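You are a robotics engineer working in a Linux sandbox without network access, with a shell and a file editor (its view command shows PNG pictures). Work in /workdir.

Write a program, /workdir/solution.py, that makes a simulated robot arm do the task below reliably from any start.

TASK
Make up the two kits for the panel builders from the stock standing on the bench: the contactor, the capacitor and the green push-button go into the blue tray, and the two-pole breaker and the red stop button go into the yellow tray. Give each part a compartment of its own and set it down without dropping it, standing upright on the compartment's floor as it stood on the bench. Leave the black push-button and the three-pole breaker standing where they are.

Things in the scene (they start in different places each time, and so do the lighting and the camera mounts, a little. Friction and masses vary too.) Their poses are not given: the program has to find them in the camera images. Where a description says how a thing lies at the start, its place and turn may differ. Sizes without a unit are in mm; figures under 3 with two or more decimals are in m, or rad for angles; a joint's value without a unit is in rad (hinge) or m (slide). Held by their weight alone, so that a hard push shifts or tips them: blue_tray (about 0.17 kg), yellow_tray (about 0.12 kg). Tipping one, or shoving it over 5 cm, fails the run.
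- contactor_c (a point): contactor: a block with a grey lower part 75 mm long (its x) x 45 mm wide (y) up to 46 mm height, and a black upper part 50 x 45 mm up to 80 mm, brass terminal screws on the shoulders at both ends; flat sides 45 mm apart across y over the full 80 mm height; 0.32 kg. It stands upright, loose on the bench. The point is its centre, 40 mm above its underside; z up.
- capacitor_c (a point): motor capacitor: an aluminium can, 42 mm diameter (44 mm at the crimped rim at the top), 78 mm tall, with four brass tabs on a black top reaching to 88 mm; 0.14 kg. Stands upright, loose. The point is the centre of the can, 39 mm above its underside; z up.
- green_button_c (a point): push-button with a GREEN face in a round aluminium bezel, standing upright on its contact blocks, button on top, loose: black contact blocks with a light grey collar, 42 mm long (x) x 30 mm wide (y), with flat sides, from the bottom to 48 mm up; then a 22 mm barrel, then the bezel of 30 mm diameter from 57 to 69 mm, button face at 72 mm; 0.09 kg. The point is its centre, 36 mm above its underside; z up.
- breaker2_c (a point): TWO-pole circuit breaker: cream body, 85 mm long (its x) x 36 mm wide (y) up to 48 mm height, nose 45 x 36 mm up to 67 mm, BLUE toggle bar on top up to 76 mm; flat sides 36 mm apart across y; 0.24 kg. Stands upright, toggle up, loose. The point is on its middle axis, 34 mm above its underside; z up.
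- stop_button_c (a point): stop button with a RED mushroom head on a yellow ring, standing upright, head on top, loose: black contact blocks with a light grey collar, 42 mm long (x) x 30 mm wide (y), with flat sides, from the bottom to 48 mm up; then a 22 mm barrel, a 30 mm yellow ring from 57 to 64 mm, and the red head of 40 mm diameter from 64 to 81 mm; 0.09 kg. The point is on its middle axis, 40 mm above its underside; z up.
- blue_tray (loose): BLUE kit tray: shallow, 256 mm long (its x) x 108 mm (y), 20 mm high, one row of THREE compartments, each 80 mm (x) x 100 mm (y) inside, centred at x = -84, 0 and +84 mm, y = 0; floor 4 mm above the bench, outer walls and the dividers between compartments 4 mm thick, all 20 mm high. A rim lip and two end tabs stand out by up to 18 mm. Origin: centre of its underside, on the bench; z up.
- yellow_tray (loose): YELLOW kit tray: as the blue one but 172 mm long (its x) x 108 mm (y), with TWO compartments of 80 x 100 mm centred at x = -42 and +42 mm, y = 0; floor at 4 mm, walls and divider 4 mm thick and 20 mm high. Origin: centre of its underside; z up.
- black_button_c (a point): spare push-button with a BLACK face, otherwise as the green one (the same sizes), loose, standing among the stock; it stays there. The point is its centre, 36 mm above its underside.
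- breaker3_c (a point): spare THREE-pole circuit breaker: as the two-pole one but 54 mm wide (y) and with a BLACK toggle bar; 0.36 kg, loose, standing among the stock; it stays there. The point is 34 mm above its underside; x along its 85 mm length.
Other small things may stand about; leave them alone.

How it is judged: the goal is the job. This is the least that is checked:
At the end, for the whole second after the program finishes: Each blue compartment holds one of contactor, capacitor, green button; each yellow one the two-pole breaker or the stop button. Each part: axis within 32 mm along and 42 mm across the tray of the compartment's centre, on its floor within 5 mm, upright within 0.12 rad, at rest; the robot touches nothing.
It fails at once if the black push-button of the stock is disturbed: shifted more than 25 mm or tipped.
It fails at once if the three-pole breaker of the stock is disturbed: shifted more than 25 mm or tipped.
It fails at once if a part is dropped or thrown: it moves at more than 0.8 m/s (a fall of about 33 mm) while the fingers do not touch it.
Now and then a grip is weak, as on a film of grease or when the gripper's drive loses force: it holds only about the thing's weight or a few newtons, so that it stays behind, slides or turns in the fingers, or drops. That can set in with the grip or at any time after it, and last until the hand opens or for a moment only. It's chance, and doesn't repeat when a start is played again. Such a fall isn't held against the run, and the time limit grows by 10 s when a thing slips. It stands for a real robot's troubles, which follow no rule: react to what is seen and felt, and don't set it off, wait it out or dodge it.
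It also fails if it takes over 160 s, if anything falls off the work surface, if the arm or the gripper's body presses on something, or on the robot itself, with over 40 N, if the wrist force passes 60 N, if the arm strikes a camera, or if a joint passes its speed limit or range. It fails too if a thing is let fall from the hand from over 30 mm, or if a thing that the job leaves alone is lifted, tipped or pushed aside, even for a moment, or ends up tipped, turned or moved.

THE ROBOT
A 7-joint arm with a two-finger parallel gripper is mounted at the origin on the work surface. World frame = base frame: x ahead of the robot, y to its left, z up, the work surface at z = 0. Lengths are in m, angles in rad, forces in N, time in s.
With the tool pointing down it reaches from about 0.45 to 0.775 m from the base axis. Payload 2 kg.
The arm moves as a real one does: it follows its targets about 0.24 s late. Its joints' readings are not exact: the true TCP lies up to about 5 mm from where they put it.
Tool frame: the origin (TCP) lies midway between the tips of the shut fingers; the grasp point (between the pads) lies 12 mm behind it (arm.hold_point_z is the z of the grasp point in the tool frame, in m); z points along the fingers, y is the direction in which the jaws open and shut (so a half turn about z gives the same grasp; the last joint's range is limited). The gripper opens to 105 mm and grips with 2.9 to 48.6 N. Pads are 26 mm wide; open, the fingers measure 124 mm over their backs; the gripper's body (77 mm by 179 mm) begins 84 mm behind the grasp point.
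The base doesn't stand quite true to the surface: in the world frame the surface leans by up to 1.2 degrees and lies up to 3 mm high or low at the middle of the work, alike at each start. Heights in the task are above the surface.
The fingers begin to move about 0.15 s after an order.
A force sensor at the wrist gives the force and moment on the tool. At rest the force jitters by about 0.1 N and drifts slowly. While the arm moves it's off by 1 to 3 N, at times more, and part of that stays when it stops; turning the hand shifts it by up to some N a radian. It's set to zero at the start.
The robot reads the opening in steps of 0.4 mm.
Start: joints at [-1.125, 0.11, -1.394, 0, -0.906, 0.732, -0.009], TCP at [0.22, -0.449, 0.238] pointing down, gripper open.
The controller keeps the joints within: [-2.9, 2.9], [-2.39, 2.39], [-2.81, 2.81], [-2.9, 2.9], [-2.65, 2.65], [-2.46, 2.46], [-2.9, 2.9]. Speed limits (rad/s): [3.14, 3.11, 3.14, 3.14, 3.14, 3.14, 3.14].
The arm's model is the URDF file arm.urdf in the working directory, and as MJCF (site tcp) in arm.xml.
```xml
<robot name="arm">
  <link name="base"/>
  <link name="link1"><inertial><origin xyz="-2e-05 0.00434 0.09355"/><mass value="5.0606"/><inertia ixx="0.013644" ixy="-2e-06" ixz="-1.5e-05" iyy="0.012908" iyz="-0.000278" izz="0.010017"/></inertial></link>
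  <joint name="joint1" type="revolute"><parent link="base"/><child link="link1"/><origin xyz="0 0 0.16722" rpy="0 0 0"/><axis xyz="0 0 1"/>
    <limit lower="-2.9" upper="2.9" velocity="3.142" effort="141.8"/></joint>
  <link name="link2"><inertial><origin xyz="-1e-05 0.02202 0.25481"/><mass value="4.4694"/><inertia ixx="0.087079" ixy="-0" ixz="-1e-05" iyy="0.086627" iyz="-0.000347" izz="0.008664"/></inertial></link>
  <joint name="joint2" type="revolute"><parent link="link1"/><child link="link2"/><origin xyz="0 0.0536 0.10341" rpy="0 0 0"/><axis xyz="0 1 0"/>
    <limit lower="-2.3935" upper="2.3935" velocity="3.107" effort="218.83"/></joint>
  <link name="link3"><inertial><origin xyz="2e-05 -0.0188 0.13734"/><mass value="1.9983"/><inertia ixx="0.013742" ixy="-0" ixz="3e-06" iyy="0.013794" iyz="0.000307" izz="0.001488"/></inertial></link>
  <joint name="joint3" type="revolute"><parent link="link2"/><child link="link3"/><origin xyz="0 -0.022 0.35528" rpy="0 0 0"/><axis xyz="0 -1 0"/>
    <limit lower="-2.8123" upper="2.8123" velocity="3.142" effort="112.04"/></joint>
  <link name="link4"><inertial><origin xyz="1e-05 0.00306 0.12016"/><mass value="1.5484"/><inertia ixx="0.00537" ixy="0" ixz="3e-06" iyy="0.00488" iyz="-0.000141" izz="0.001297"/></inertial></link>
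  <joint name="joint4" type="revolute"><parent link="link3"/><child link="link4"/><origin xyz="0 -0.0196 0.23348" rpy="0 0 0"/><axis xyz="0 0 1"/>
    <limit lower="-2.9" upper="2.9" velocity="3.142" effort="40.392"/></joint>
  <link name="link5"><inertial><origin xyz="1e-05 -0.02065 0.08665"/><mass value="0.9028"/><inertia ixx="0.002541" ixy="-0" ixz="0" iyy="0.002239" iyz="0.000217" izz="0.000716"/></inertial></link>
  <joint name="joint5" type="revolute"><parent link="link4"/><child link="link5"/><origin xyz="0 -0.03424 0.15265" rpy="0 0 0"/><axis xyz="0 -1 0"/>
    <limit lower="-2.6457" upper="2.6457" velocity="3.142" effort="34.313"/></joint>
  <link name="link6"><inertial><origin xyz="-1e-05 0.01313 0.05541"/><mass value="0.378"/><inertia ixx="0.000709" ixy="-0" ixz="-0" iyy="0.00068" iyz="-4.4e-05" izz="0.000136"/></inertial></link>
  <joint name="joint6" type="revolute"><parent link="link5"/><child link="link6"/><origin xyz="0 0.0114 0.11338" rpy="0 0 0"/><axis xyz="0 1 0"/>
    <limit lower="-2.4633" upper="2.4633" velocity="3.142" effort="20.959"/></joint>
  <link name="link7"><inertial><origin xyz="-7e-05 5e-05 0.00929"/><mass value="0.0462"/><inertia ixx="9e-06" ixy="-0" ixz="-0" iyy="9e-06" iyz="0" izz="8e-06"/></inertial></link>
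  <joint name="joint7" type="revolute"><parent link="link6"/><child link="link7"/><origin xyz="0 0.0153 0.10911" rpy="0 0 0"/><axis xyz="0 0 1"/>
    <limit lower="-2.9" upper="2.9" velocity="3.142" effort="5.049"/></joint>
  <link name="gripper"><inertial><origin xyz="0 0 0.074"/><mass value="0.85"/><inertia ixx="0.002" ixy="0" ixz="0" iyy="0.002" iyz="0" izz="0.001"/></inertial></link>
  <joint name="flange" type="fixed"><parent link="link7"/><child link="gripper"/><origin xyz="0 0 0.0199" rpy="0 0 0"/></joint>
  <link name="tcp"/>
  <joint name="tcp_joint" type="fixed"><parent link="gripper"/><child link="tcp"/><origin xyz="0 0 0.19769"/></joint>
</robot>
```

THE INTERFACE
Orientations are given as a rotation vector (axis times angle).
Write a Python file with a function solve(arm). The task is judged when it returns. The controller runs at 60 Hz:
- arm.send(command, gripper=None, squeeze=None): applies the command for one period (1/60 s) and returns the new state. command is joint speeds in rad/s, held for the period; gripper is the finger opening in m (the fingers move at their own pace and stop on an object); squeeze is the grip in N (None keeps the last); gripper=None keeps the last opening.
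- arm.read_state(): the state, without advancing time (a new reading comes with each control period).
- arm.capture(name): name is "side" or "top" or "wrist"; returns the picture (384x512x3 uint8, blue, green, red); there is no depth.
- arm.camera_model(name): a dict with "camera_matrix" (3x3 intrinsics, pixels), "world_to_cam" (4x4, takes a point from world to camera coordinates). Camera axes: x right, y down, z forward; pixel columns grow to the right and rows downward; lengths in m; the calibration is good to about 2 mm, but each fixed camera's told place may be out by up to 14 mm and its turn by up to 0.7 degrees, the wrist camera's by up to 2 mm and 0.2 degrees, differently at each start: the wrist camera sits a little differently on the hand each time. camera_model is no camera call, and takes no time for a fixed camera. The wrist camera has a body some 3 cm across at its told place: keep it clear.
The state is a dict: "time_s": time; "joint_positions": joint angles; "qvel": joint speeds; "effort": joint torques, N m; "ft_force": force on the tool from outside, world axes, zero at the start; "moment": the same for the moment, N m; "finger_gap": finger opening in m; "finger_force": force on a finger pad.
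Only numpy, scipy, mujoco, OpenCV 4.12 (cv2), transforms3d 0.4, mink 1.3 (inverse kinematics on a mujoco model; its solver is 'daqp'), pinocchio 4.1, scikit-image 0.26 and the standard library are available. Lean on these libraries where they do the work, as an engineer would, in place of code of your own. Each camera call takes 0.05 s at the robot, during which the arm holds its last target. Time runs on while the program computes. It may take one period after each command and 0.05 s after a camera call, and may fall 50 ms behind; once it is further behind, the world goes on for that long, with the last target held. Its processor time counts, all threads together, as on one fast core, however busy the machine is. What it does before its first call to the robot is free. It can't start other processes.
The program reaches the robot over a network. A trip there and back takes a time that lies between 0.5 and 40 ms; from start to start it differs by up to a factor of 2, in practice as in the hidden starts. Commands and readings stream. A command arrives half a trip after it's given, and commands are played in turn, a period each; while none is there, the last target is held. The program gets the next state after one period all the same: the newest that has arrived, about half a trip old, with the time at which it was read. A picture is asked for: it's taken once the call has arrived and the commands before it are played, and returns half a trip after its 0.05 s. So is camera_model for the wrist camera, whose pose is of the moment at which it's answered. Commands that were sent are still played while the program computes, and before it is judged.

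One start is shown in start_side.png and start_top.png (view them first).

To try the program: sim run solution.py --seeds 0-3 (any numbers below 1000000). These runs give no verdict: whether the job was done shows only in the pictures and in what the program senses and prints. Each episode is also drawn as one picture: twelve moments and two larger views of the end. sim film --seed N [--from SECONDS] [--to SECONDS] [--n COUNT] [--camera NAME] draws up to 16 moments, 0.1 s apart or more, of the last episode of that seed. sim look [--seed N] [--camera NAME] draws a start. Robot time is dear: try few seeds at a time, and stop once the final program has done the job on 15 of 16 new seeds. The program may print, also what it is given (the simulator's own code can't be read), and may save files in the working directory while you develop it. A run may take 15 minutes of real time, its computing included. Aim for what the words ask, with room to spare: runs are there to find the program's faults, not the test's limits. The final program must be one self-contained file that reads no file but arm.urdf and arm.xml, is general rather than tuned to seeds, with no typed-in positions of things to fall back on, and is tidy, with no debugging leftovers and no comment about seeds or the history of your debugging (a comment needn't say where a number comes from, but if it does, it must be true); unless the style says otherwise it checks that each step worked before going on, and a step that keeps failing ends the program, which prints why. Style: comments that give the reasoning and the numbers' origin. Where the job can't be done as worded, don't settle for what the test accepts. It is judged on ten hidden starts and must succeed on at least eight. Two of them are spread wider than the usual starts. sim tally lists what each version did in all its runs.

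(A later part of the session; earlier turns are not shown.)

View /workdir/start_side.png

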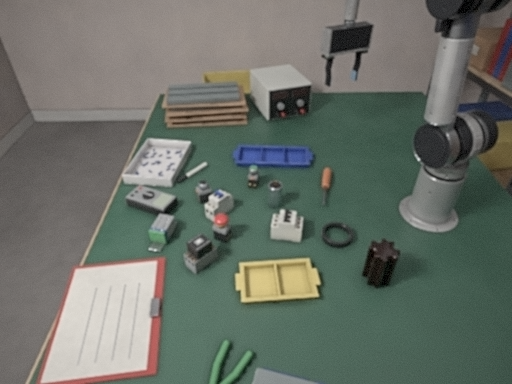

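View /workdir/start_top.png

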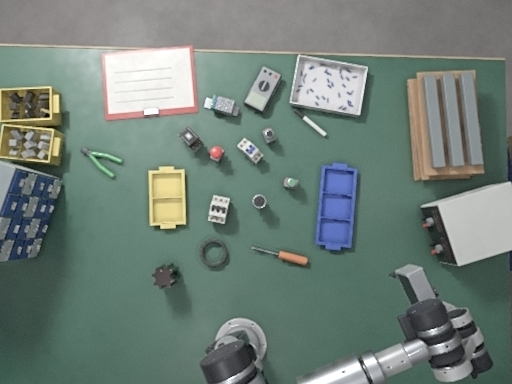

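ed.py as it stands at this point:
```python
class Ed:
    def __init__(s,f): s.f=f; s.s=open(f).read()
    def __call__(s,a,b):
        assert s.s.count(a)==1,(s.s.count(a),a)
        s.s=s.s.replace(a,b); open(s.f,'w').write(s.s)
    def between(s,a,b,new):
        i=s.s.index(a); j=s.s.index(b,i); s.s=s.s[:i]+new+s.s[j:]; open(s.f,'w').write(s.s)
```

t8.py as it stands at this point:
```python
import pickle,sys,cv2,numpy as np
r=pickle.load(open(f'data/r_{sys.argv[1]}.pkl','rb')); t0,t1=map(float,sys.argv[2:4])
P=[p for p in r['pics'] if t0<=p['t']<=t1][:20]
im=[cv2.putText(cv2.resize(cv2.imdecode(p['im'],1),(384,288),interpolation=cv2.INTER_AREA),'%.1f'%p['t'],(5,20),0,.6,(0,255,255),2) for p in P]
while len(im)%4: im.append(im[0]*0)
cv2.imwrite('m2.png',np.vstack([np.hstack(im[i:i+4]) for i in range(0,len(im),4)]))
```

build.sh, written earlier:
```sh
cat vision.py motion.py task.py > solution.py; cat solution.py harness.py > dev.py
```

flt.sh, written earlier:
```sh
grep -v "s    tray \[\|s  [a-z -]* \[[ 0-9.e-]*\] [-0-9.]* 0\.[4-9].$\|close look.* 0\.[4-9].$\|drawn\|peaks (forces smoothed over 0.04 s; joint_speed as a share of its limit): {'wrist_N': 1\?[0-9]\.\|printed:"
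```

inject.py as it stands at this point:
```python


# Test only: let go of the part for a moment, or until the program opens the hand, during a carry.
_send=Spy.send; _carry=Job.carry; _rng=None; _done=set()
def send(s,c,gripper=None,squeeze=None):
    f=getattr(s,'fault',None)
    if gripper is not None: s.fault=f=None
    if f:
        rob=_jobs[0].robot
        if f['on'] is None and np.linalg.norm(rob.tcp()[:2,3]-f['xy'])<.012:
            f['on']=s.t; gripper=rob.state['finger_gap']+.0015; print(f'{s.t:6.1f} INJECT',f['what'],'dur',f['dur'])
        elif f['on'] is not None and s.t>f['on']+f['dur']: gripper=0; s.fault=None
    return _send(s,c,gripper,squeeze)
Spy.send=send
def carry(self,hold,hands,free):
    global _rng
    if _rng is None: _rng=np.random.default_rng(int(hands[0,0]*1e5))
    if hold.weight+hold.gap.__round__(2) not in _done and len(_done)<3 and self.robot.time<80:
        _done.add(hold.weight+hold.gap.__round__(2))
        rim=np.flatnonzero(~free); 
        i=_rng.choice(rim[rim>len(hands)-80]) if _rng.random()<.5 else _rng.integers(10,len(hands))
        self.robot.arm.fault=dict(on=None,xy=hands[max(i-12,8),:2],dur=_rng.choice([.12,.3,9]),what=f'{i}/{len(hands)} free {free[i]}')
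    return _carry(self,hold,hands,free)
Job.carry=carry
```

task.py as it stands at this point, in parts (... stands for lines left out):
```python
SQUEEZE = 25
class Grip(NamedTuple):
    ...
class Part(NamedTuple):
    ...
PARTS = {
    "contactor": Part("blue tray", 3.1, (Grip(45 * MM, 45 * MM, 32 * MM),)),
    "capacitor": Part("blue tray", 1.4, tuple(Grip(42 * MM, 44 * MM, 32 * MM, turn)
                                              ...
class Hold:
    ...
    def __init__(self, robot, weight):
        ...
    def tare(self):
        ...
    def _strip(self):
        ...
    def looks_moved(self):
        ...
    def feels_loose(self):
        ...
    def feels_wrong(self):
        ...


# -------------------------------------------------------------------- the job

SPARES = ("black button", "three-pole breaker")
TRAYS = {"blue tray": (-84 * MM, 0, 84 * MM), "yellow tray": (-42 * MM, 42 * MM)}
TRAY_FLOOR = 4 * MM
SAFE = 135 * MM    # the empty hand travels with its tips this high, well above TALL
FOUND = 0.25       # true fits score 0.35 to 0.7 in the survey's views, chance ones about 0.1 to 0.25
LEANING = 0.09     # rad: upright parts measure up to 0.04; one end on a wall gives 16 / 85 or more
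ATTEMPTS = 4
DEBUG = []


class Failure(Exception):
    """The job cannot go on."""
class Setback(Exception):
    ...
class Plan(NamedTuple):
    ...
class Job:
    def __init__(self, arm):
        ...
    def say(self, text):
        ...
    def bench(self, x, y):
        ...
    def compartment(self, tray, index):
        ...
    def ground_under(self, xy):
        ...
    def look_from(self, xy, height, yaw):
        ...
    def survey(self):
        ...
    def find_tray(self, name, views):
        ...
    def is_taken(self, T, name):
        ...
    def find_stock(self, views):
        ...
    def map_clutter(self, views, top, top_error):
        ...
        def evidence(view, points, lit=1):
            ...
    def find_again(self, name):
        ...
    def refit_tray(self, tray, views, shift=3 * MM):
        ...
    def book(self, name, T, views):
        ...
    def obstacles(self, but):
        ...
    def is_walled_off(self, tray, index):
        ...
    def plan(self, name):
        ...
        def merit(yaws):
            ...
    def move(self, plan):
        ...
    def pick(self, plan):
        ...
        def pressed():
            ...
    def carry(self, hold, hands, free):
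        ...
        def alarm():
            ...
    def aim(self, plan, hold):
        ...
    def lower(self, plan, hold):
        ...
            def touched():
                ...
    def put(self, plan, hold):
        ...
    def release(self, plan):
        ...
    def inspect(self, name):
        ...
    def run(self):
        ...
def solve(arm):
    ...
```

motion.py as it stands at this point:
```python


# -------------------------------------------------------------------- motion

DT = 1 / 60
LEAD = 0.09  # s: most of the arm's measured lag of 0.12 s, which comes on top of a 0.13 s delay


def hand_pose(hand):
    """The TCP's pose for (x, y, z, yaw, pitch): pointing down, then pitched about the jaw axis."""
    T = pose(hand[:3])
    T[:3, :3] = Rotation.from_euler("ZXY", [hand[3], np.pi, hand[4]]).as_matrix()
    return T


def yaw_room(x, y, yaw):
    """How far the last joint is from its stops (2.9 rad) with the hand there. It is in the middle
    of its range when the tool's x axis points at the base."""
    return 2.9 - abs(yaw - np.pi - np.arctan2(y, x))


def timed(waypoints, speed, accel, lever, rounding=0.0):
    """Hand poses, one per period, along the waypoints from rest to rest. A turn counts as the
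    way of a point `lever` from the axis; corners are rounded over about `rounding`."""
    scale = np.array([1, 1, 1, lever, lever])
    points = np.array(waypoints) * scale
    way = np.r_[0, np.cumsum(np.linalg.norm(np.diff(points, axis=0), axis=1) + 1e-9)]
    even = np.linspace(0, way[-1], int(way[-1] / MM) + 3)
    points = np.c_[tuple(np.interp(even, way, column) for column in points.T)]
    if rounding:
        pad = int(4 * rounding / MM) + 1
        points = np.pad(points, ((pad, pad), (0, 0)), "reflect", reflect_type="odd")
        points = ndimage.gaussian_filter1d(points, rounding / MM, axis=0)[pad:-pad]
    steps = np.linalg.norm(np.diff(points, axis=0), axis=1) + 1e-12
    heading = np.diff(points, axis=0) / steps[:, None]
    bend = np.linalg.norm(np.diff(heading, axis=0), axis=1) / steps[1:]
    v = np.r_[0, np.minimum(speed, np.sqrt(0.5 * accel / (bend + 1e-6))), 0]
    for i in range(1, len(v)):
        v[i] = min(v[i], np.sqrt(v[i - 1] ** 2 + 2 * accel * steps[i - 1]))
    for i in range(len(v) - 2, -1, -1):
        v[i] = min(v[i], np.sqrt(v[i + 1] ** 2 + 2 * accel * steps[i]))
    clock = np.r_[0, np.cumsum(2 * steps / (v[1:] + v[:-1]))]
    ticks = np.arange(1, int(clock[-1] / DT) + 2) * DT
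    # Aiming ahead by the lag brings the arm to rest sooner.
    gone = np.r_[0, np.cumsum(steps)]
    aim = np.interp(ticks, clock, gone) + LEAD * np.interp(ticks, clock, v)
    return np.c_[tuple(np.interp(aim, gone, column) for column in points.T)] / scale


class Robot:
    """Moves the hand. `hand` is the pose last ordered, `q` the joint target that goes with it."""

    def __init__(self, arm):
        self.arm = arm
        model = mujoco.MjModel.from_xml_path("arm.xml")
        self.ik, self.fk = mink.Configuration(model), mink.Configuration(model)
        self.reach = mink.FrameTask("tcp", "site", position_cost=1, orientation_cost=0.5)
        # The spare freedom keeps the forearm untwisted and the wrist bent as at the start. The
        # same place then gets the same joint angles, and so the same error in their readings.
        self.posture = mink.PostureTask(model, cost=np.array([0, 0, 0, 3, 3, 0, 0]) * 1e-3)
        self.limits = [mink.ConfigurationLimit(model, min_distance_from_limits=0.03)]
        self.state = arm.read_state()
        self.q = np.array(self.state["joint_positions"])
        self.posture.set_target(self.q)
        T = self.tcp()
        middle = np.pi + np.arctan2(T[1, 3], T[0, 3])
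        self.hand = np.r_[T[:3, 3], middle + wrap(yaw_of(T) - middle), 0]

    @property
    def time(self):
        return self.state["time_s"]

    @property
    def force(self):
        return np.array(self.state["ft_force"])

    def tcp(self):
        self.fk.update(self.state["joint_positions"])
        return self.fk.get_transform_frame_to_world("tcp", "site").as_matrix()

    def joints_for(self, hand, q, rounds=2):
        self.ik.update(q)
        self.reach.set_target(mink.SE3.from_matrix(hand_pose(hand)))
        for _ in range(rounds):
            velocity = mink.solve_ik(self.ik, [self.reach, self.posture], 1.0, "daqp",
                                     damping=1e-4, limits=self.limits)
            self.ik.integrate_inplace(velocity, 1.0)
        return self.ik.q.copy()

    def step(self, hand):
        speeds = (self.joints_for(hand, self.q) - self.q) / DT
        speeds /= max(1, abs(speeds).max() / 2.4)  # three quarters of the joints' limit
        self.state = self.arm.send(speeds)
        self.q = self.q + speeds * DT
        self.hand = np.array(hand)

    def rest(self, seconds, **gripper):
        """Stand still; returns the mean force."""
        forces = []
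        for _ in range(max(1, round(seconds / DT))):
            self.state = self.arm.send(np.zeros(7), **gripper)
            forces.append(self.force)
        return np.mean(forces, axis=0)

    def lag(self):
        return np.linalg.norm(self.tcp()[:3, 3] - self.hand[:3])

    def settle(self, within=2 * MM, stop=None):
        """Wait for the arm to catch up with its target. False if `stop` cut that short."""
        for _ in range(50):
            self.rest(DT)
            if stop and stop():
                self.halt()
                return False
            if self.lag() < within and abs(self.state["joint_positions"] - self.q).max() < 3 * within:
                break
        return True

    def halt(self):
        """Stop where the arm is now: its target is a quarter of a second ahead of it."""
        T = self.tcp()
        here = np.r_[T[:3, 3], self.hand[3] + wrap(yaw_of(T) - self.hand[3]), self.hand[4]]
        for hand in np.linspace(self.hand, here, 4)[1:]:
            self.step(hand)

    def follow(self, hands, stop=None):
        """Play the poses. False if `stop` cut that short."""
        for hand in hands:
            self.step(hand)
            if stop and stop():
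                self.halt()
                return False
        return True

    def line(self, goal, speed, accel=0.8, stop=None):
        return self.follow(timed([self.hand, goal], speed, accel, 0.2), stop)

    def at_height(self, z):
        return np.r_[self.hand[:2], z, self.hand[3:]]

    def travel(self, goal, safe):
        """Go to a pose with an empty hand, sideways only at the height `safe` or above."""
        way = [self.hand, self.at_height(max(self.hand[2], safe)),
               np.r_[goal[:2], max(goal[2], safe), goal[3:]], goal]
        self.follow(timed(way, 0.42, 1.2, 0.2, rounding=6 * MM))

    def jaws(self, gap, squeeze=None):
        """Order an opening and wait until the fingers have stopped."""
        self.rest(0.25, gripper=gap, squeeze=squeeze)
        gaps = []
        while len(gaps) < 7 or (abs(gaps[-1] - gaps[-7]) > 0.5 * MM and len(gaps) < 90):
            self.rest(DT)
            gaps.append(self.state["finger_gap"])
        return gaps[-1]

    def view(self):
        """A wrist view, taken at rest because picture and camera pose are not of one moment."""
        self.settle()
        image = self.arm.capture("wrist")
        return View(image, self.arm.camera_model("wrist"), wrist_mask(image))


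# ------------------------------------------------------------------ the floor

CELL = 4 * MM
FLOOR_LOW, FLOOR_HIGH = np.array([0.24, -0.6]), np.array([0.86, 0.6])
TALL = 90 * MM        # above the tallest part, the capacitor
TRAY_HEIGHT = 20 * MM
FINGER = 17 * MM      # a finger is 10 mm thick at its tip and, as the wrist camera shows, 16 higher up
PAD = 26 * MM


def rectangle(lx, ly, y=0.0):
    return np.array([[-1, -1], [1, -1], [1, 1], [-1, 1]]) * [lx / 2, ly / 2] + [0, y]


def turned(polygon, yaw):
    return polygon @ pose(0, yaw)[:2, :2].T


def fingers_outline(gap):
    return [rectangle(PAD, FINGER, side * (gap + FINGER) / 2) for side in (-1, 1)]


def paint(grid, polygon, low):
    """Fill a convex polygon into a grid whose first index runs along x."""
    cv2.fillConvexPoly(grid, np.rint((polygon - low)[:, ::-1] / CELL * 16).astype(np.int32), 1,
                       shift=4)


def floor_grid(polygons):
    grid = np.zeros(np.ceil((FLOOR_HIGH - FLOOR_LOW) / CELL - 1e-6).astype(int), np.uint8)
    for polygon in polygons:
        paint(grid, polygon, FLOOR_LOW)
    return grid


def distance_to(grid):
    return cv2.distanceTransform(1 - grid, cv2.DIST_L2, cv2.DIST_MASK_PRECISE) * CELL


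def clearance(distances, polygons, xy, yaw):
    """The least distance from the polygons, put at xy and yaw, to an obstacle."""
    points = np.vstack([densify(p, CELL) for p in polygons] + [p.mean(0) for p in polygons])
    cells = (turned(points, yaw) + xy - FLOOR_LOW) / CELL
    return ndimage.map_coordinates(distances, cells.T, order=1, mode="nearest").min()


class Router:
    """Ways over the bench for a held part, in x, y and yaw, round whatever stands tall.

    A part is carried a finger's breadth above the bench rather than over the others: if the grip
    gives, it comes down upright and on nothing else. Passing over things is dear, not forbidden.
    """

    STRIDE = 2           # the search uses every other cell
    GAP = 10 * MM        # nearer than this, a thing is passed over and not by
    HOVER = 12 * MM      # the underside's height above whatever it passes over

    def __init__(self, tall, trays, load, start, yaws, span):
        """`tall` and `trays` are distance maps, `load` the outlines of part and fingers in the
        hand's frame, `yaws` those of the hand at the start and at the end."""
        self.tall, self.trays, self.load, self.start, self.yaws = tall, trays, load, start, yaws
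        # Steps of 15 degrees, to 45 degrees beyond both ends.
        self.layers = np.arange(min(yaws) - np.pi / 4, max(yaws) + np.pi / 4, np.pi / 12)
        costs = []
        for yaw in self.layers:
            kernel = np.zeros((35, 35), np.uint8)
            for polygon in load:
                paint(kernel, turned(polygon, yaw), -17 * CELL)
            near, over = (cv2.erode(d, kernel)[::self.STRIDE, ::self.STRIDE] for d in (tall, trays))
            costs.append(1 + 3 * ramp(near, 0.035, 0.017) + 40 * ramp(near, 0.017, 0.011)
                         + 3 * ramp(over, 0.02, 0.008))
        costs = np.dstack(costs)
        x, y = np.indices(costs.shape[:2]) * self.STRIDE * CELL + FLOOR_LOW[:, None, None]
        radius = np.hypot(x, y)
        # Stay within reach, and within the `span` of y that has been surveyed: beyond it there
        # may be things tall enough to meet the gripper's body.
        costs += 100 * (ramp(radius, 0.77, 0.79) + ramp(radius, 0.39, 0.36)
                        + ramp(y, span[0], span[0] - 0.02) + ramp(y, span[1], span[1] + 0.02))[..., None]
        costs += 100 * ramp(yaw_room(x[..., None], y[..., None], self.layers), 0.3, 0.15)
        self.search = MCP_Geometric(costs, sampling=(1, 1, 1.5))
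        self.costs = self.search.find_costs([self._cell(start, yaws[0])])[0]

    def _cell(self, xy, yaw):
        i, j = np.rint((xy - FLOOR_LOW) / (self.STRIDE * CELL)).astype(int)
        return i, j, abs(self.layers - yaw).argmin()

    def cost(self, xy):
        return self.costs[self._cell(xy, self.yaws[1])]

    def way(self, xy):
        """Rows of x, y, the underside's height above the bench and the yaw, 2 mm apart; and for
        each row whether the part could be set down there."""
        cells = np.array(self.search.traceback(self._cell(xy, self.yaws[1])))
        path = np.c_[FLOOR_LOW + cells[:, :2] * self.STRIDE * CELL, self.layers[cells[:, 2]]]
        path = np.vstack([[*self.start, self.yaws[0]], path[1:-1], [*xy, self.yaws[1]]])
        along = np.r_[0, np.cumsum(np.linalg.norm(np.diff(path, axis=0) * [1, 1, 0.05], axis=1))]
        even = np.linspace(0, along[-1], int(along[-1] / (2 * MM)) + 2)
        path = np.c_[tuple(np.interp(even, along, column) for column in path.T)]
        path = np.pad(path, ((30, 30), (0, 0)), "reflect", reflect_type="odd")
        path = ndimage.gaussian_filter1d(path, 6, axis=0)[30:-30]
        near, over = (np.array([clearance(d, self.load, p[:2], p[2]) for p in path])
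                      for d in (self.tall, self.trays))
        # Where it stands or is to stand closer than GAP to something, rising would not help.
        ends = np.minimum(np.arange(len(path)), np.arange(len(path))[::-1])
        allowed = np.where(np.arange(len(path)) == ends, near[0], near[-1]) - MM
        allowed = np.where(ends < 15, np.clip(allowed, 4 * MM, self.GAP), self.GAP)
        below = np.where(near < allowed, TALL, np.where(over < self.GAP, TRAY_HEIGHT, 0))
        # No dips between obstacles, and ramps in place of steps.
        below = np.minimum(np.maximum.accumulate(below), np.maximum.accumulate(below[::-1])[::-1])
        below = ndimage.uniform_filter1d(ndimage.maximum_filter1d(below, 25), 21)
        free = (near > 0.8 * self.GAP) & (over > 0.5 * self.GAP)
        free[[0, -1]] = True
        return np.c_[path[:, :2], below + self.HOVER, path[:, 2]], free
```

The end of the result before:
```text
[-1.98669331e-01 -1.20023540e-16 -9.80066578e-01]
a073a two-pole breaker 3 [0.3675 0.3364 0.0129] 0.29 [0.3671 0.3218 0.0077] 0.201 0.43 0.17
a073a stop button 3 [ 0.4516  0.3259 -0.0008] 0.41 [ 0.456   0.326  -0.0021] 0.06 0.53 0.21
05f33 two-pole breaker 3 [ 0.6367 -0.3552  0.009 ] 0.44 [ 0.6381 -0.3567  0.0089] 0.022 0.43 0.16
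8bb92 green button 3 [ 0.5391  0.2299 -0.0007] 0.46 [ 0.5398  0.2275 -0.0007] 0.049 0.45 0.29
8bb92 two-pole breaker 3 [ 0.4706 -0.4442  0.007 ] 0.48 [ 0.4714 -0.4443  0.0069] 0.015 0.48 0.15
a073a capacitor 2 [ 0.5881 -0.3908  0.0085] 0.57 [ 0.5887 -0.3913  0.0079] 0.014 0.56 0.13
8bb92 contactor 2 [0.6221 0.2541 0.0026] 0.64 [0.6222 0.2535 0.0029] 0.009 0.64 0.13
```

```bash
cd /workdir; sed -i 's/upright parts measure up to 0.04;/upright parts measure up to 0.06;/' task.py; python - <<'E'
from ed import Ed
i=Ed('inject.py')
i("i=_rng.choice(rim[rim>len(hands)-80]) if _rng.random()<.5 else _rng.integers(10,len(hands))","i=_rng.choice(rim[-22:])")
i("[.12,.3,9]","[.3,9,9]")
i("max(i-12,8)","max(i-6,8)")
E
sh build.sh; sim run dev_inject.py --seeds 106,108,109 | sh flt.sh | grep -v " gap 0.0... force\|strip min"
```

```text
seed 106: ran (110.66 s, 8.4 s of it while the program computed)
  peaks (forces smoothed over 0.04 s; joint_speed as a share of its limit): {'wrist_N': 24.4, 'joint_speed': 0.65}
      12.0 s  capacitor [0.5469 0.2599 0.0016] -2.553 0.38
      12.0 s  stop button: cost 73 open 0.064 w 0.030 yaws [2.63 1.49] top 0.032 len 308 yawroom 0.63
      22.9 INJECT 129/154 free False dur 9.0
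      23.2 s    alarm at 128/154 df [ 0.57  0.71 -0.3 ] gap 0.0316 ff 0.4 [22.72  0.    0.64  0.64  0.67  0.67]
      26.6 s    down 6.2 f 1.1 gap 0.0316 ff 0.1
      27.1 s  the stop button: it slipped on the way
      30.6 s    book [ 0.4494  0.3128 -0.0009] dz -6.4 tilt 0.015 score 0.55
      30.6 s  the stop button stands in the yellow tray, compartment 1: 12 mm off centre, leaning 0.02 rad
      30.6 s  contactor: cost 78 open 0.069 w 0.045 yaws [1.5  1.56] top 0.032 len 300 yawroom 1.48
      37.7 s    down 4.9 f 27.1 gap 0.0449 ff 25.0
      38.2 s  the contactor: it did not come up with the hand
      41.5 s    book [ 0.432  -0.0955  0.0019] dz -2.8 tilt 0.002 score 0.60
      41.5 s  contactor: cost 78 open 0.069 w 0.045 yaws [1.51 1.56] top 0.032 len 300 yawroom 1.48
      52.0 s    down 5.0 f 16.0 gap 0.0449 ff 25.0
      54.7 s    book [ 0.4202 -0.3867  0.0087] dz -2.3 tilt 0.010 score 0.57
      54.7 s  the contactor stands in the blue tray, compartment 1: 2 mm off centre, leaning 0.01 rad
      54.7 s  green button: cost 114 open 0.054 w 0.030 yaws [1.65 1.56] top 0.032 len 630 yawroom 1.09
      68.7 s    down 4.8 f 11.3 gap 0.0298 ff 25.0
      71.5 s    book [ 0.5057 -0.3901  0.009 ] dz -2.6 tilt 0.010 score 0.48
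      71.5 s  the green button stands in the blue tray, compartment 2: 1 mm off centre, leaning 0.01 rad
      71.5 s  two-pole breaker: cost 114 open 0.060 w 0.036 yaws [1.53 1.48] top 0.032 len 508 yawroom 0.51
      81.4 INJECT 249/254 free False dur 0.3
      81.7 s    alarm at 246/254 df [-0.08  0.5   3.04] gap 0.0375 ff 0.0 [81.2  -4.    0.62  0.67  0.87  0.87]
      82.8 s    down 32.9 f 7.7 gap 0.0357 ff 25.0
      83.3 s  the two-pole breaker: it slipped on the way
      86.6 s    book [3.683e-01 3.312e-01 3.000e-04] dz -4.5 tilt 0.015 score 0.42
      86.6 s  the two-pole breaker stands in the yellow tray, compartment 2: 1 mm off centre, leaning 0.02 rad
      86.6 s    book [ 0.4504  0.312  -0.001 ] dz -6.5 tilt 0.055 score 0.46
      86.6 s  the stop button stands in the yellow tray, compartment 1: 13 mm off centre, leaning 0.06 rad
      86.6 s  capacitor: cost 164 open 0.068 w 0.042 yaws [2.68 1.56] top 0.032 len 776 yawroom 1.73
      89.6 s    close look [ 0.6 -0.4  0. ] -0.093 0.38
     102.7 s    down 6.2 f 8.9 gap 0.0412 ff 25.0
     105.7 s    book [ 0.5885 -0.39    0.0088] dz -3.4 tilt 0.011 score 0.57
     105.7 s  the capacitor stands in the blue tray, compartment 3: 2 mm off centre, leaning 0.01 rad
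     105.7 s  both kits are made up
    spare black button [-0.3  0.6] -0.002
    spare three-pole breaker [ 0.4 -0.2] 0.0
    log a073a
seed 108: ran (122.82 s, 9.54 s of it while the program computed)
  peaks (forces smoothed over 0.04 s; joint_speed as a share of its limit): {'wrist_N': 22.23, 'joint_speed': 0.67}
      12.2 s  green button [0.4564 0.0441 0.0036] 0.170 0.35
      12.2 s  stop button: cost 56 open 0.064 w 0.030 yaws [4.2  4.83] top 0.032 len 178 yawroom 0.56
      23.4 INJECT 57/89 free False dur 0.3
      23.8 s    alarm at 57/89 df [-0.09 -1.26 -0.45] gap 0.0313 ff 0.5 [23.35  0.    0.59  0.59  0.67  0.67]
      26.9 s    down 7.0 f 17.4 gap 0.0298 ff 23.8
      27.4 s  the stop button: it slipped on the way
      30.9 s    book [ 0.4813 -0.2886  0.0027] dz -1.9 tilt 0.022 score 0.60
      30.9 s  stop button: cost 61 open 0.070 w 0.042 yaws [3.12 1.69] top 0.032 len 130 yawroom 2.11
      38.0 s    alarm at 10/65 df [-0.24 -1.12  0.41] gap 0.0420 ff 25.0 [37.59  0.    0.94  0.94  0.94  0.94]
      39.2 INJECT 62/65 free False dur 0.3
      39.6 s    alarm at 57/65 df [0.09 0.68 0.78] gap 0.0434 ff 0.0 [39.16  0.    0.67  0.67  0.67  0.67]
      40.8 s    down 32.9 f 5.1 gap 0.0386 ff 25.0
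      41.3 s  the stop button: it slipped on the way
      44.7 s    book [ 0.4849 -0.3704  0.0061] dz -3.0 tilt 0.006 score 0.58
      44.7 s  the stop button stands in the yellow tray, compartment 2: 3 mm off centre, leaning 0.01 rad
      44.7 s  capacitor: cost 64 open 0.068 w 0.042 yaws [1.46 1.54] top 0.032 len 216 yawroom 0.70
      47.7 s    close look [2.1 3.  0. ] -0.035 0.34
      53.1 INJECT 104/108 free False dur 0.3
      53.5 s    alarm at 101/108 df [ 0.2   0.53 -0.56] gap 0.0427 ff 0.5 [53.01  0.    0.8   0.8   0.81  0.81]
      54.7 s    down 32.3 f 5.8 gap 0.0416 ff 25.0
      55.2 s  the capacitor: it slipped on the way
      58.6 s    book [ 0.4992  0.3174 -0.0015] dz -6.2 tilt 0.004 score 0.58
      58.6 s  the capacitor stands in the blue tray, compartment 1: 5 mm off centre, leaning 0.00 rad
      58.6 s  green button: cost 79 open 0.054 w 0.030 yaws [3.31 4.67] top 0.032 len 334 yawroom 1.95
      68.2 s    alarm at 141/167 df [-0.07  0.05 -0.64] gap 0.0298 ff 25.0 [67.42  0.    0.64  0.64  0.71  0.71]
      71.5 s    down 5.7 f 22.2 gap 0.0298 ff 25.0
      71.9 s  the green button: it slipped on the way
      75.2 s    book [ 0.4086  0.2329 -0.0072] dz -7.6 tilt 0.032 score 0.45
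      75.2 s  green button: cost 42 open 0.054 w 0.030 yaws [4.62 4.67] top 0.032 len 90 yawroom 1.94
      84.5 s    down 4.3 f 19.9 gap 0.0298 ff 25.0
      87.2 s    book [ 0.4216  0.3125 -0.0035] dz -7.5 tilt 0.023 score 0.44
      87.2 s  the green button stands in the blue tray, compartment 2: 1 mm off centre, leaning 0.02 rad
      87.2 s  two-pole breaker: cost 83 open 0.060 w 0.036 yaws [4.67 4.84] top 0.032 len 300 yawroom 0.38
      98.6 s    down 5.1 f 16.5 gap 0.0361 ff 25.0
     101.4 s    book [ 0.4033 -0.3822  0.006 ] dz -2.4 tilt 0.023 score 0.49
     101.4 s  the two-pole breaker stands in the yellow tray, compartment 1: 0 mm off centre, leaning 0.02 rad
     101.4 s  contactor: cost 115 open 0.069 w 0.045 yaws [4.95 4.68] top 0.032 len 538 yawroom 1.05
     115.1 s    down 1.9 f 24.7 gap 0.0449 ff 25.0
     117.8 s    book [ 0.3377  0.3168 -0.0019] dz -5.1 tilt 0.016 score 0.61
     117.8 s  the contactor stands in the blue tray, compartment 3: 2 mm off centre, leaning 0.02 rad
     117.8 s  both kits are made up
    spare black button [ 0.3 -0.8] -0.005
    spare three-pole breaker [ 0.8 -0.6] 0.0
    log d3a32
seed 109: ran (101.54 s, 9.43 s of it while the program computed)
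      12.4 s  stop button: cost 68 open 0.064 w 0.030 yaws [4.58 4.72] top 0.032 len 256 yawroom 1.05
      23.0 s    alarm at 44/128 df [0.6  0.74 0.35] gap 0.0298 ff 25.0 [22.22  0.    0.54  0.54  0.56  0.56]
      24.5 INJECT 102/128 free False dur 9.0
      24.9 s    alarm at 102/128 df [-0.02  0.26  0.39] gap 0.0313 ff 0.5 [24.44  0.    0.58  0.58  0.51  0.51]
      28.4 s    down -4.2 f 0.5 gap 0.0313 ff 0.0
      28.9 s  the stop button: it slipped on the way
      32.5 s    book [0.5351 0.3096 0.001 ] dz -4.9 tilt 0.032 score 0.55
      32.5 s  the stop button stands in the yellow tray, compartment 1: 22 mm off centre, leaning 0.03 rad
      32.5 s  capacitor: cost 70 open 0.068 w 0.042 yaws [4.73 4.66] top 0.032 len 300 yawroom 0.66
      41.4 INJECT 141/150 free False dur 0.3
      41.8 s    alarm at 143/150 df [-0.21 -0.19 -0.2 ] gap 0.0427 ff 0.5 [41.41  0.    0.69  0.69  0.79  0.79]
      43.1 s    down 32.1 f 4.8 gap 0.0416 ff 25.0
      43.5 s  the capacitor: it slipped on the way
      47.1 s    book [ 0.5193 -0.4562  0.0089] dz -3.2 tilt 0.016 score 0.56
      47.1 s  the capacitor stands in the blue tray, compartment 2: 9 mm off centre, leaning 0.02 rad
      47.1 s  two-pole breaker: cost 75 open 0.060 w 0.036 yaws [3.55 4.72] top 0.032 len 234 yawroom 1.80
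      55.7 INJECT 94/117 free False dur 0.3
      56.1 s    alarm at 96/117 df [0.65 0.97 2.16] gap 0.0375 ff 0.0 [55.73  0.    0.9   0.9   0.97  0.97]
      57.8 s    down 30.6 f 10.7 gap 0.0361 ff 24.9
      58.3 s  the two-pole breaker: it slipped on the way
      61.8 s    book [0.627  0.3399 0.0014] dz -5.1 tilt 0.017 score 0.48
      61.8 s  the two-pole breaker stands in the yellow tray, compartment 2: 5 mm off centre, leaning 0.02 rad
      61.8 s    book [5.354e-01 3.099e-01 2.000e-04] dz -5.7 tilt 0.018 score 0.53
      61.8 s  the stop button stands in the yellow tray, compartment 1: 23 mm off centre, leaning 0.02 rad
      61.8 s  green button: cost 93 open 0.054 w 0.030 yaws [2.67 1.53] top 0.032 len 430 yawroom 1.99
      69.4 s    alarm at 47/215 df [-0.67 -1.23  0.18] gap 0.0298 ff 25.0 [68.8   0.    0.92  0.92  0.92  0.92]
      71.2 s    alarm at 124/215 df [0.4  1.22 0.16] gap 0.0298 ff 25.0 [70.38  0.    0.89  0.89  0.93  0.93]
      76.1 s    down 4.9 f 12.6 gap 0.0298 ff 25.0
      78.9 s    book [ 0.436  -0.4458  0.0063] dz -5.0 tilt 0.017 score 0.55
      78.9 s  the green button stands in the blue tray, compartment 3: 2 mm off centre, leaning 0.02 rad
      78.9 s  contactor: cost 118 open 0.069 w 0.045 yaws [3.45 4.66] top 0.032 len 568 yawroom 0.68
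      92.7 s    down 5.4 f 6.9 gap 0.0449 ff 24.9
      95.3 s    book [ 0.6079 -0.4554  0.0122] dz -0.8 tilt 0.012 score 0.62
      95.3 s  the contactor stands in the blue tray, compartment 1: 3 mm off centre, leaning 0.01 rad
      95.3 s  both kits are made up
    spare black button [-0.1  0.5] 0.005
    spare three-pole breaker [-0.   0.2] -0.002
    log d3194
3 run
```

```bash
cd /workdir; python - <<'E'
from ed import Ed
t=Ed('task.py')
t("SAFE = 135 * MM ","SAFE = 150 * MM ")
m=Ed('motion.py')
m("        self.search = MCP","""        # For the same reason the hand has done its turning before it nears the ends of the span.
        costs += ramp(np.minimum(y - span[0], span[1] - y), 0.08, 0.04)[..., None] * abs(self.layers - yaws[1])
        self.search = MCP""")
E
cat > inject2.py <<'E'


# Test only: aim badly once, so that the contactor lands on a wall, and leave two parts leaning on one.
_aim=Job.aim; _put=Job.put; _n={}
OFF={'contactor':.019,'two-pole breaker':.016,'green button':.034}
def aim(self,plan,hold):
    _aim(self,plan,hold); _n[plan.name]=_n.get(plan.name,0)+1
    if _n[plan.name]==1 and plan.name in OFF:
        r=self.robot; g=r.hand.copy(); g[:2]+=turned(np.array([OFF[plan.name],0]),g[3]); r.line(g,.05); r.settle(); print('MISAIM',plan.name)
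def put(self,plan,hold):
    if plan.name in ('two-pole breaker','green button') and _n[plan.name]==1: self.lower(plan,hold)
    else: _put(self,plan,hold)
Job.aim=aim; Job.put=put
E
echo 'cat dev.py inject2.py > dev_inject2.py' >> build.sh; sh build.sh; sim run dev_inject2.py --seeds 110,111 | sh flt.sh; python t8.py d3a32 62 72
```

View /workdir/m2.png

```text
seed 110: ran (72.12 s, 6.31 s of it while the program computed)
  peaks (forces smoothed over 0.04 s; joint_speed as a share of its limit): {'wrist_N': 24.63, 'joint_speed': 0.61}
      12.0 s  capacitor: cost 71 open 0.068 w 0.042 yaws [1.59 1.57] top 0.032 len 288 yawroom 1.56
      19.5 s    gap 0.0412 force 25.0
      26.0 s    down 4.5 f 13.5 gap 0.0412 ff 25.0
      28.9 s    book [ 0.4658 -0.3625  0.0069] dz -4.1 tilt 0.013 score 0.55
      28.9 s  the capacitor stands in the blue tray, compartment 3: 1 mm off centre, leaning 0.01 rad
      28.9 s  two-pole breaker: cost 98 open 0.060 w 0.036 yaws [1.96 1.64] top 0.032 len 418 yawroom 0.87
      33.3 s    gap 0.0361 force 25.0
      35.3 s    down 5.5 f 27.2 gap 0.0361 ff 25.0
      35.8 s  the two-pole breaker: it did not come up with the hand
      39.2 s    book [ 5.101e-01 -9.000e-03  1.000e-04] dz -4.0 tilt 0.006 score 0.52
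      39.2 s  green button: cost 98 open 0.054 w 0.030 yaws [2.97 1.58] top 0.032 len 480 yawroom 1.98
      43.9 s    gap 0.0298 force 25.0
      46.2 s    down -4.1 f 0.0 gap 0.0302 ff 1.7
      46.7 s  the green button: it did not come up with the hand
      50.1 s    book [ 0.6325 -0.0401  0.0012] dz -5.1 tilt 0.019 score 0.54
      50.1 s  green button: cost 98 open 0.054 w 0.030 yaws [2.97 1.58] top 0.032 len 480 yawroom 1.98
      54.0 s    gap 0.0298 force 25.0
      55.8 s    alarm at 15/240 df [-0.22 -0.55 -0.1 ] gap 0.0298 ff 25.0 [54.97  0.    0.96  0.96  0.96  0.96]
    MISAIM green button
      62.7 s    down 20.7 f 19.5 gap 0.0298 ff 25.0
      65.4 s    book [ 0.3855 -0.3272  0.0088] dz -0.6 tilt 0.062 score 0.03
      65.4 s  the green button: it does not stand right in its compartment
      68.2 s    book [ 0.3871 -0.3593 -0.0017] dz -11.4 tilt 0.107 score 0.19
    Gave up: the green button no longer stands near where it was left; it may have tipped
    spare black button [-0.3  0.8] -0.005
    spare three-pole breaker [-0.3  0.6] 0.002
    log a02bc
    strip min still 0.45 shifted [[34.2, -4.0, 0.45, 0.76, 0.45, 0.76]]
seed 111: ran (38.02 s, 4.92 s of it while the program computed)
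      12.0 s  green button: cost 78 open 0.054 w 0.030 yaws [2.67 1.63] top 0.032 len 254 yawroom 0.82
      19.1 s    gap 0.0298 force 25.0
      21.1 s    alarm at 28/127 df [ 0.58  0.05 -0.78] gap 0.0298 ff 25.0 [20.67  0.    0.83  0.83  0.72  0.72]
      21.8 s    alarm at 34/127 df [-0.27 -0.55  0.71] gap 0.0298 ff 25.0 [21.15  0.    0.4   0.4   0.43  0.43]
    MISAIM green button
      26.8 s    down 19.9 f 14.1 gap 0.0298 ff 25.0
      29.6 s    book [0.4752 0.3106 0.01  ] dz 4.7 tilt 0.523 score 0.13
      29.6 s  the green button: it does not stand right in its compartment
      32.5 s    book [ 0.4768  0.3107 -0.0059] dz -11.2 tilt 0.039 score 0.16
    Gave up: the green button no longer stands near where it was left; it may have tipped
    spare black button [-0.1 -0.3] 0.001
    spare three-pole breaker [0.3 0. ] -0.001
    log 16ae5
    strip min still 0.32 shifted []
2 run
```

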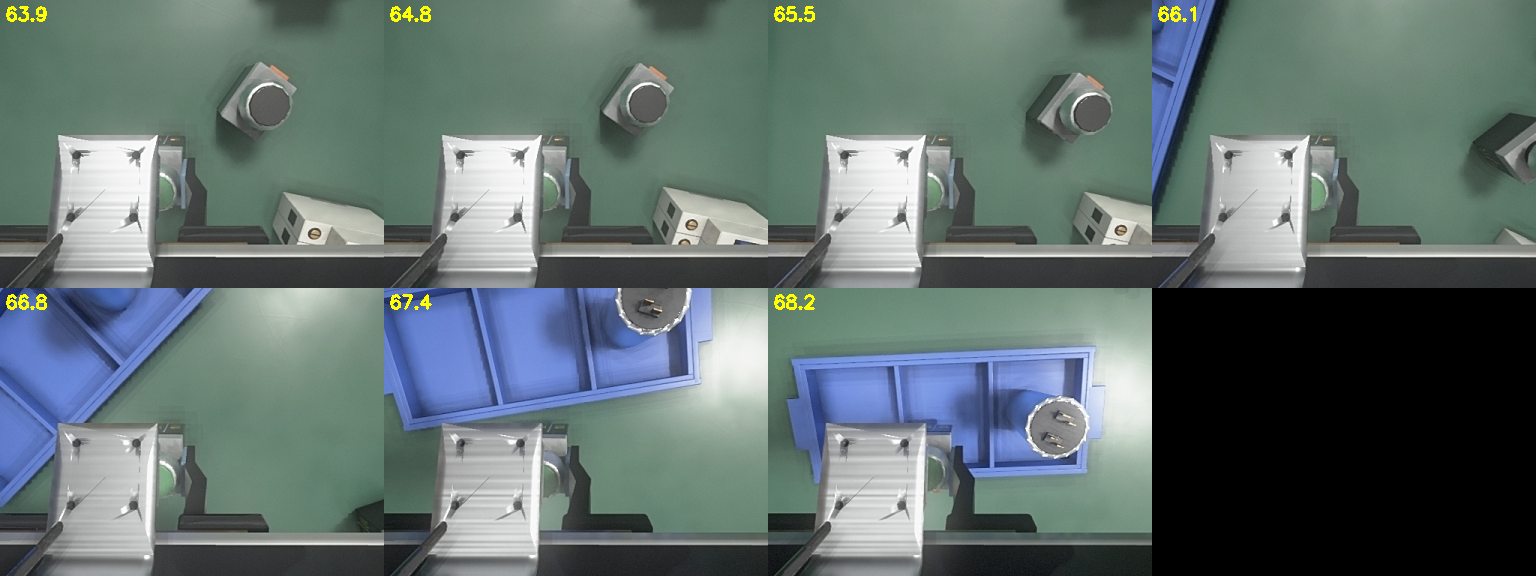

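```bash
cd /workdir; sed -i "s/,'green button':.034//" inject2.py; sed -i "s/in ('two-pole breaker','green button')/in ('two-pole breaker',)/" inject2.py; sh build.sh; sim run dev_inject2.py --seeds 110,111 | sh flt.sh
```

```text
seed 110: ran (139.82 s, 8.57 s of it while the program computed)
  peaks (forces smoothed over 0.04 s; joint_speed as a share of its limit): {'wrist_N': 20.8, 'joint_speed': 0.62}
      11.9 s  capacitor: cost 71 open 0.068 w 0.042 yaws [1.57 1.57] top 0.032 len 288 yawroom 1.53
      19.6 s    gap 0.0412 force 25.0
      26.1 s    down 4.5 f 13.7 gap 0.0412 ff 25.0
      28.9 s    book [ 0.4657 -0.3615  0.0073] dz -3.7 tilt 0.009 score 0.55
      28.9 s  the capacitor stands in the blue tray, compartment 3: 1 mm off centre, leaning 0.01 rad
      28.9 s  two-pole breaker: cost 98 open 0.060 w 0.036 yaws [1.96 1.64] top 0.032 len 418 yawroom 0.87
      33.5 s    gap 0.0361 force 25.0
      35.1 s    alarm at 7/209 df [-1.14  0.34 -0.  ] gap 0.0361 ff 25.0 [34.4   0.    0.99  0.99  0.99  0.99]
    MISAIM two-pole breaker
      41.2 s    down 20.4 f 9.8 gap 0.0361 ff 25.0
      44.1 s    book [0.5621 0.3635 0.0138] dz 8.8 tilt 0.396 score 0.34
      44.1 s  the two-pole breaker: it does not stand right in its compartment
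      47.0 s    book [0.562  0.3503 0.0112] dz 6.1 tilt 0.214 score 0.52
      47.0 s  two-pole breaker: cost 10 open 0.063 w 0.036 yaws [1.63 1.64] top 0.032 len 22 yawroom 0.83
      51.2 s    gap 0.0361 force 25.0
      53.2 s    down 16.3 f 20.9 gap 0.0361 ff 25.0
      53.7 s  the two-pole breaker: it did not come up with the hand
      57.5 s    book [0.5633 0.3495 0.0121] dz 7.0 tilt 0.214 score 0.52
      57.5 s  two-pole breaker: cost 10 open 0.060 w 0.036 yaws [1.63 1.64] top 0.032 len 22 yawroom 0.83
      61.6 s    gap 0.0361 force 25.0
      64.7 s    down -4.2 f 1.8 gap 0.0361 ff 8.8
      65.2 s  the two-pole breaker: it did not come up with the hand
      68.9 s    book [0.5633 0.3452 0.0096] dz 4.4 tilt 0.181 score 0.51
      68.9 s  two-pole breaker: cost 6 open 0.060 w 0.036 yaws [1.63 1.64] top 0.032 len 16 yawroom 0.84
      72.8 s    gap 0.0361 force 25.0
      77.3 s    down 0.9 f 11.1 gap 0.0361 ff 25.0
      80.2 s    book [0.5651 0.3343 0.0016] dz -3.8 tilt 0.024 score 0.46
      80.2 s  the two-pole breaker stands in the yellow tray, compartment 1: 2 mm off centre, leaning 0.02 rad
      80.2 s  green button: cost 95 open 0.054 w 0.030 yaws [2.97 1.58] top 0.032 len 480 yawroom 1.98
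      85.3 s    gap 0.0298 force 25.0
      88.2 s    alarm at 81/240 df [-0.52 -1.82  0.25] gap 0.0298 ff 25.0 [87.57  0.    0.66  0.66  0.68  0.68]
      94.1 s    down 5.0 f 19.4 gap 0.0298 ff 25.0
      97.0 s    book [ 0.3809 -0.3626  0.0044] dz -5.1 tilt 0.025 score 0.55
      97.0 s  the green button stands in the blue tray, compartment 2: 2 mm off centre, leaning 0.03 rad
      97.0 s  stop button: cost 129 open 0.064 w 0.030 yaws [1.06 1.64] top 0.032 len 734 yawroom 0.77
     101.5 s    gap 0.0298 force 25.1
     103.0 s    alarm at 7/367 df [-0.43  1.31  0.04] gap 0.0298 ff 25.1 [102.37   0.     0.82   0.82   0.82   0.82]
     106.1 s    alarm at 150/367 df [ 1.12 -0.6  -0.09] gap 0.0298 ff 25.1 [105.24   0.     0.76   0.76   0.84   0.84]
     107.5 s    alarm at 202/367 df [0.5  0.01 0.16] gap 0.0298 ff 25.1 [106.82   0.     0.55   0.55   0.75   0.75]
     113.7 s    down 4.8 f 9.6 gap 0.0298 ff 25.1
     116.4 s    book [ 0.6495  0.3389 -0.001 ] dz -7.7 tilt 0.019 score 0.57
     116.4 s  the stop button stands in the yellow tray, compartment 2: 1 mm off centre, leaning 0.02 rad
     116.4 s  contactor: cost 141 open 0.069 w 0.045 yaws [1.97 1.58] top 0.032 len 662 yawroom 1.27
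     120.6 s    gap 0.0449 force 25.0
    MISAIM contactor
     129.8 s    down 21.2 f 15.6 gap 0.0449 ff 25.0
     129.8 s  the contactor met a wall
     133.3 s    down 5.5 f 24.0 gap 0.0449 ff 25.0
     136.1 s    book [ 0.2985 -0.3622  0.0079] dz -0.3 tilt 0.025 score 0.58
     136.1 s  the contactor stands in the blue tray, compartment 1: 1 mm off centre, leaning 0.02 rad
     136.1 s  both kits are made up
    spare black button [-0.1  0.9] -0.01
    spare three-pole breaker [-0.2  0.7] 0.001
    log a02bc
    strip min still 0.07 shifted [[52.17, -12.0, 0.11, 0.6, 0.11, 0.6], [62.53, -18.0, 0.07, 0.49, 0.07, 0.49]]
seed 111: ran (122.76 s, 8.08 s of it while the program computed)
  peaks (forces smoothed over 0.04 s; joint_speed as a share of its limit): {'wrist_N': 22.69, 'joint_speed': 0.59}
      12.0 s  green button: cost 78 open 0.054 w 0.030 yaws [2.68 1.63] top 0.032 len 258 yawroom 0.82
      18.9 s    gap 0.0298 force 25.0
      21.0 s    alarm at 33/129 df [ 0.45 -0.79  0.71] gap 0.0298 ff 25.0 [20.48  0.    0.83  0.83  0.81  0.81]
      26.2 s    down 4.4 f 15.2 gap 0.0298 ff 25.0
      29.1 s    book [0.4778 0.3042 0.    ] dz -5.3 tilt 0.033 score 0.50
      29.1 s  the green button stands in the blue tray, compartment 3: 2 mm off centre, leaning 0.03 rad
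      29.1 s  stop button: cost 99 open 0.064 w 0.030 yaws [2.88 1.71] top 0.032 len 518 yawroom 1.96
      33.9 s    gap 0.0298 force 24.9
      42.4 s    down 5.8 f 13.7 gap 0.0298 ff 24.9
      45.4 s    book [ 0.5045 -0.356   0.0071] dz -3.4 tilt 0.013 score 0.52
      45.4 s  the stop button stands in the yellow tray, compartment 2: 2 mm off centre, leaning 0.01 rad
      45.4 s  two-pole breaker: cost 120 open 0.060 w 0.036 yaws [1.55 1.72] top 0.032 len 554 yawroom 0.99
      50.2 s    gap 0.0361 force 25.0
    MISAIM two-pole breaker
      58.2 s    down 21.4 f 12.6 gap 0.0361 ff 25.0
      60.9 s    book [ 0.4197 -0.3483  0.0151] dz 6.2 tilt 0.202 score 0.46
      60.9 s  the two-pole breaker: it does not stand right in its compartment
      63.7 s    book [ 0.4192 -0.3482  0.0155] dz 6.6 tilt 0.205 score 0.51
      63.7 s    book [ 0.5048 -0.355   0.0059] dz -4.6 tilt 0.019 score 0.49
      63.7 s  the stop button stands in the yellow tray, compartment 2: 3 mm off centre, leaning 0.02 rad
      63.7 s  two-pole breaker: cost 12 open 0.061 w 0.036 yaws [1.71 1.72] top 0.032 len 22 yawroom 2.17
      68.2 s    gap 0.0361 force 24.9
      72.9 s    down 1.2 f 17.4 gap 0.0361 ff 24.9
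      75.6 s    book [ 0.4211 -0.3666  0.006 ] dz -3.0 tilt 0.016 score 0.45
      75.6 s  the two-pole breaker stands in the yellow tray, compartment 1: 1 mm off centre, leaning 0.02 rad
      75.6 s  capacitor: cost 76 open 0.068 w 0.042 yaws [1.55 1.62] top 0.032 len 314 yawroom 0.70
      80.4 s    gap 0.0412 force 25.0
      87.2 s    down 4.3 f 21.6 gap 0.0412 ff 25.0
      90.0 s    book [ 0.394   0.3    -0.0015] dz -5.2 tilt 0.010 score 0.60
      90.0 s  the capacitor stands in the blue tray, compartment 2: 1 mm off centre, leaning 0.01 rad
      90.0 s  contactor: cost 120 open 0.069 w 0.045 yaws [2.34 1.63] top 0.032 len 446 yawroom 0.63
      94.3 s    gap 0.0449 force 25.0
      96.2 s    down 9.9 f 3.7 gap 0.0449 ff 18.9
      96.6 s  the contactor: it did not come up with the hand
     100.1 s    book [0.6228 0.1011 0.0034] dz -2.2 tilt 0.017 score 0.57
     100.1 s  contactor: cost 120 open 0.069 w 0.045 yaws [2.33 1.63] top 0.032 len 446 yawroom 0.63
     103.7 s    gap 0.0449 force 25.0
    MISAIM contactor
     111.5 s    down 21.2 f 18.7 gap 0.0449 ff 25.0
     111.5 s  the contactor met a wall
     115.0 s    down 5.7 f 25.9 gap 0.0449 ff 25.0
     117.8 s    book [0.3112 0.2969 0.0007] dz -1.4 tilt 0.020 score 0.63
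     117.8 s  the contactor stands in the blue tray, compartment 1: 1 mm off centre, leaning 0.02 rad
     117.8 s  both kits are made up
    spare black button [-0.   0.2] 0.006
    spare three-pole breaker [ 0.3 -0. ] -0.001
    log 16ae5
    strip min still 0.15 shifted [[95.28, -10.0, 0.15, 0.38, 0.15, 0.38]]
2 run
```

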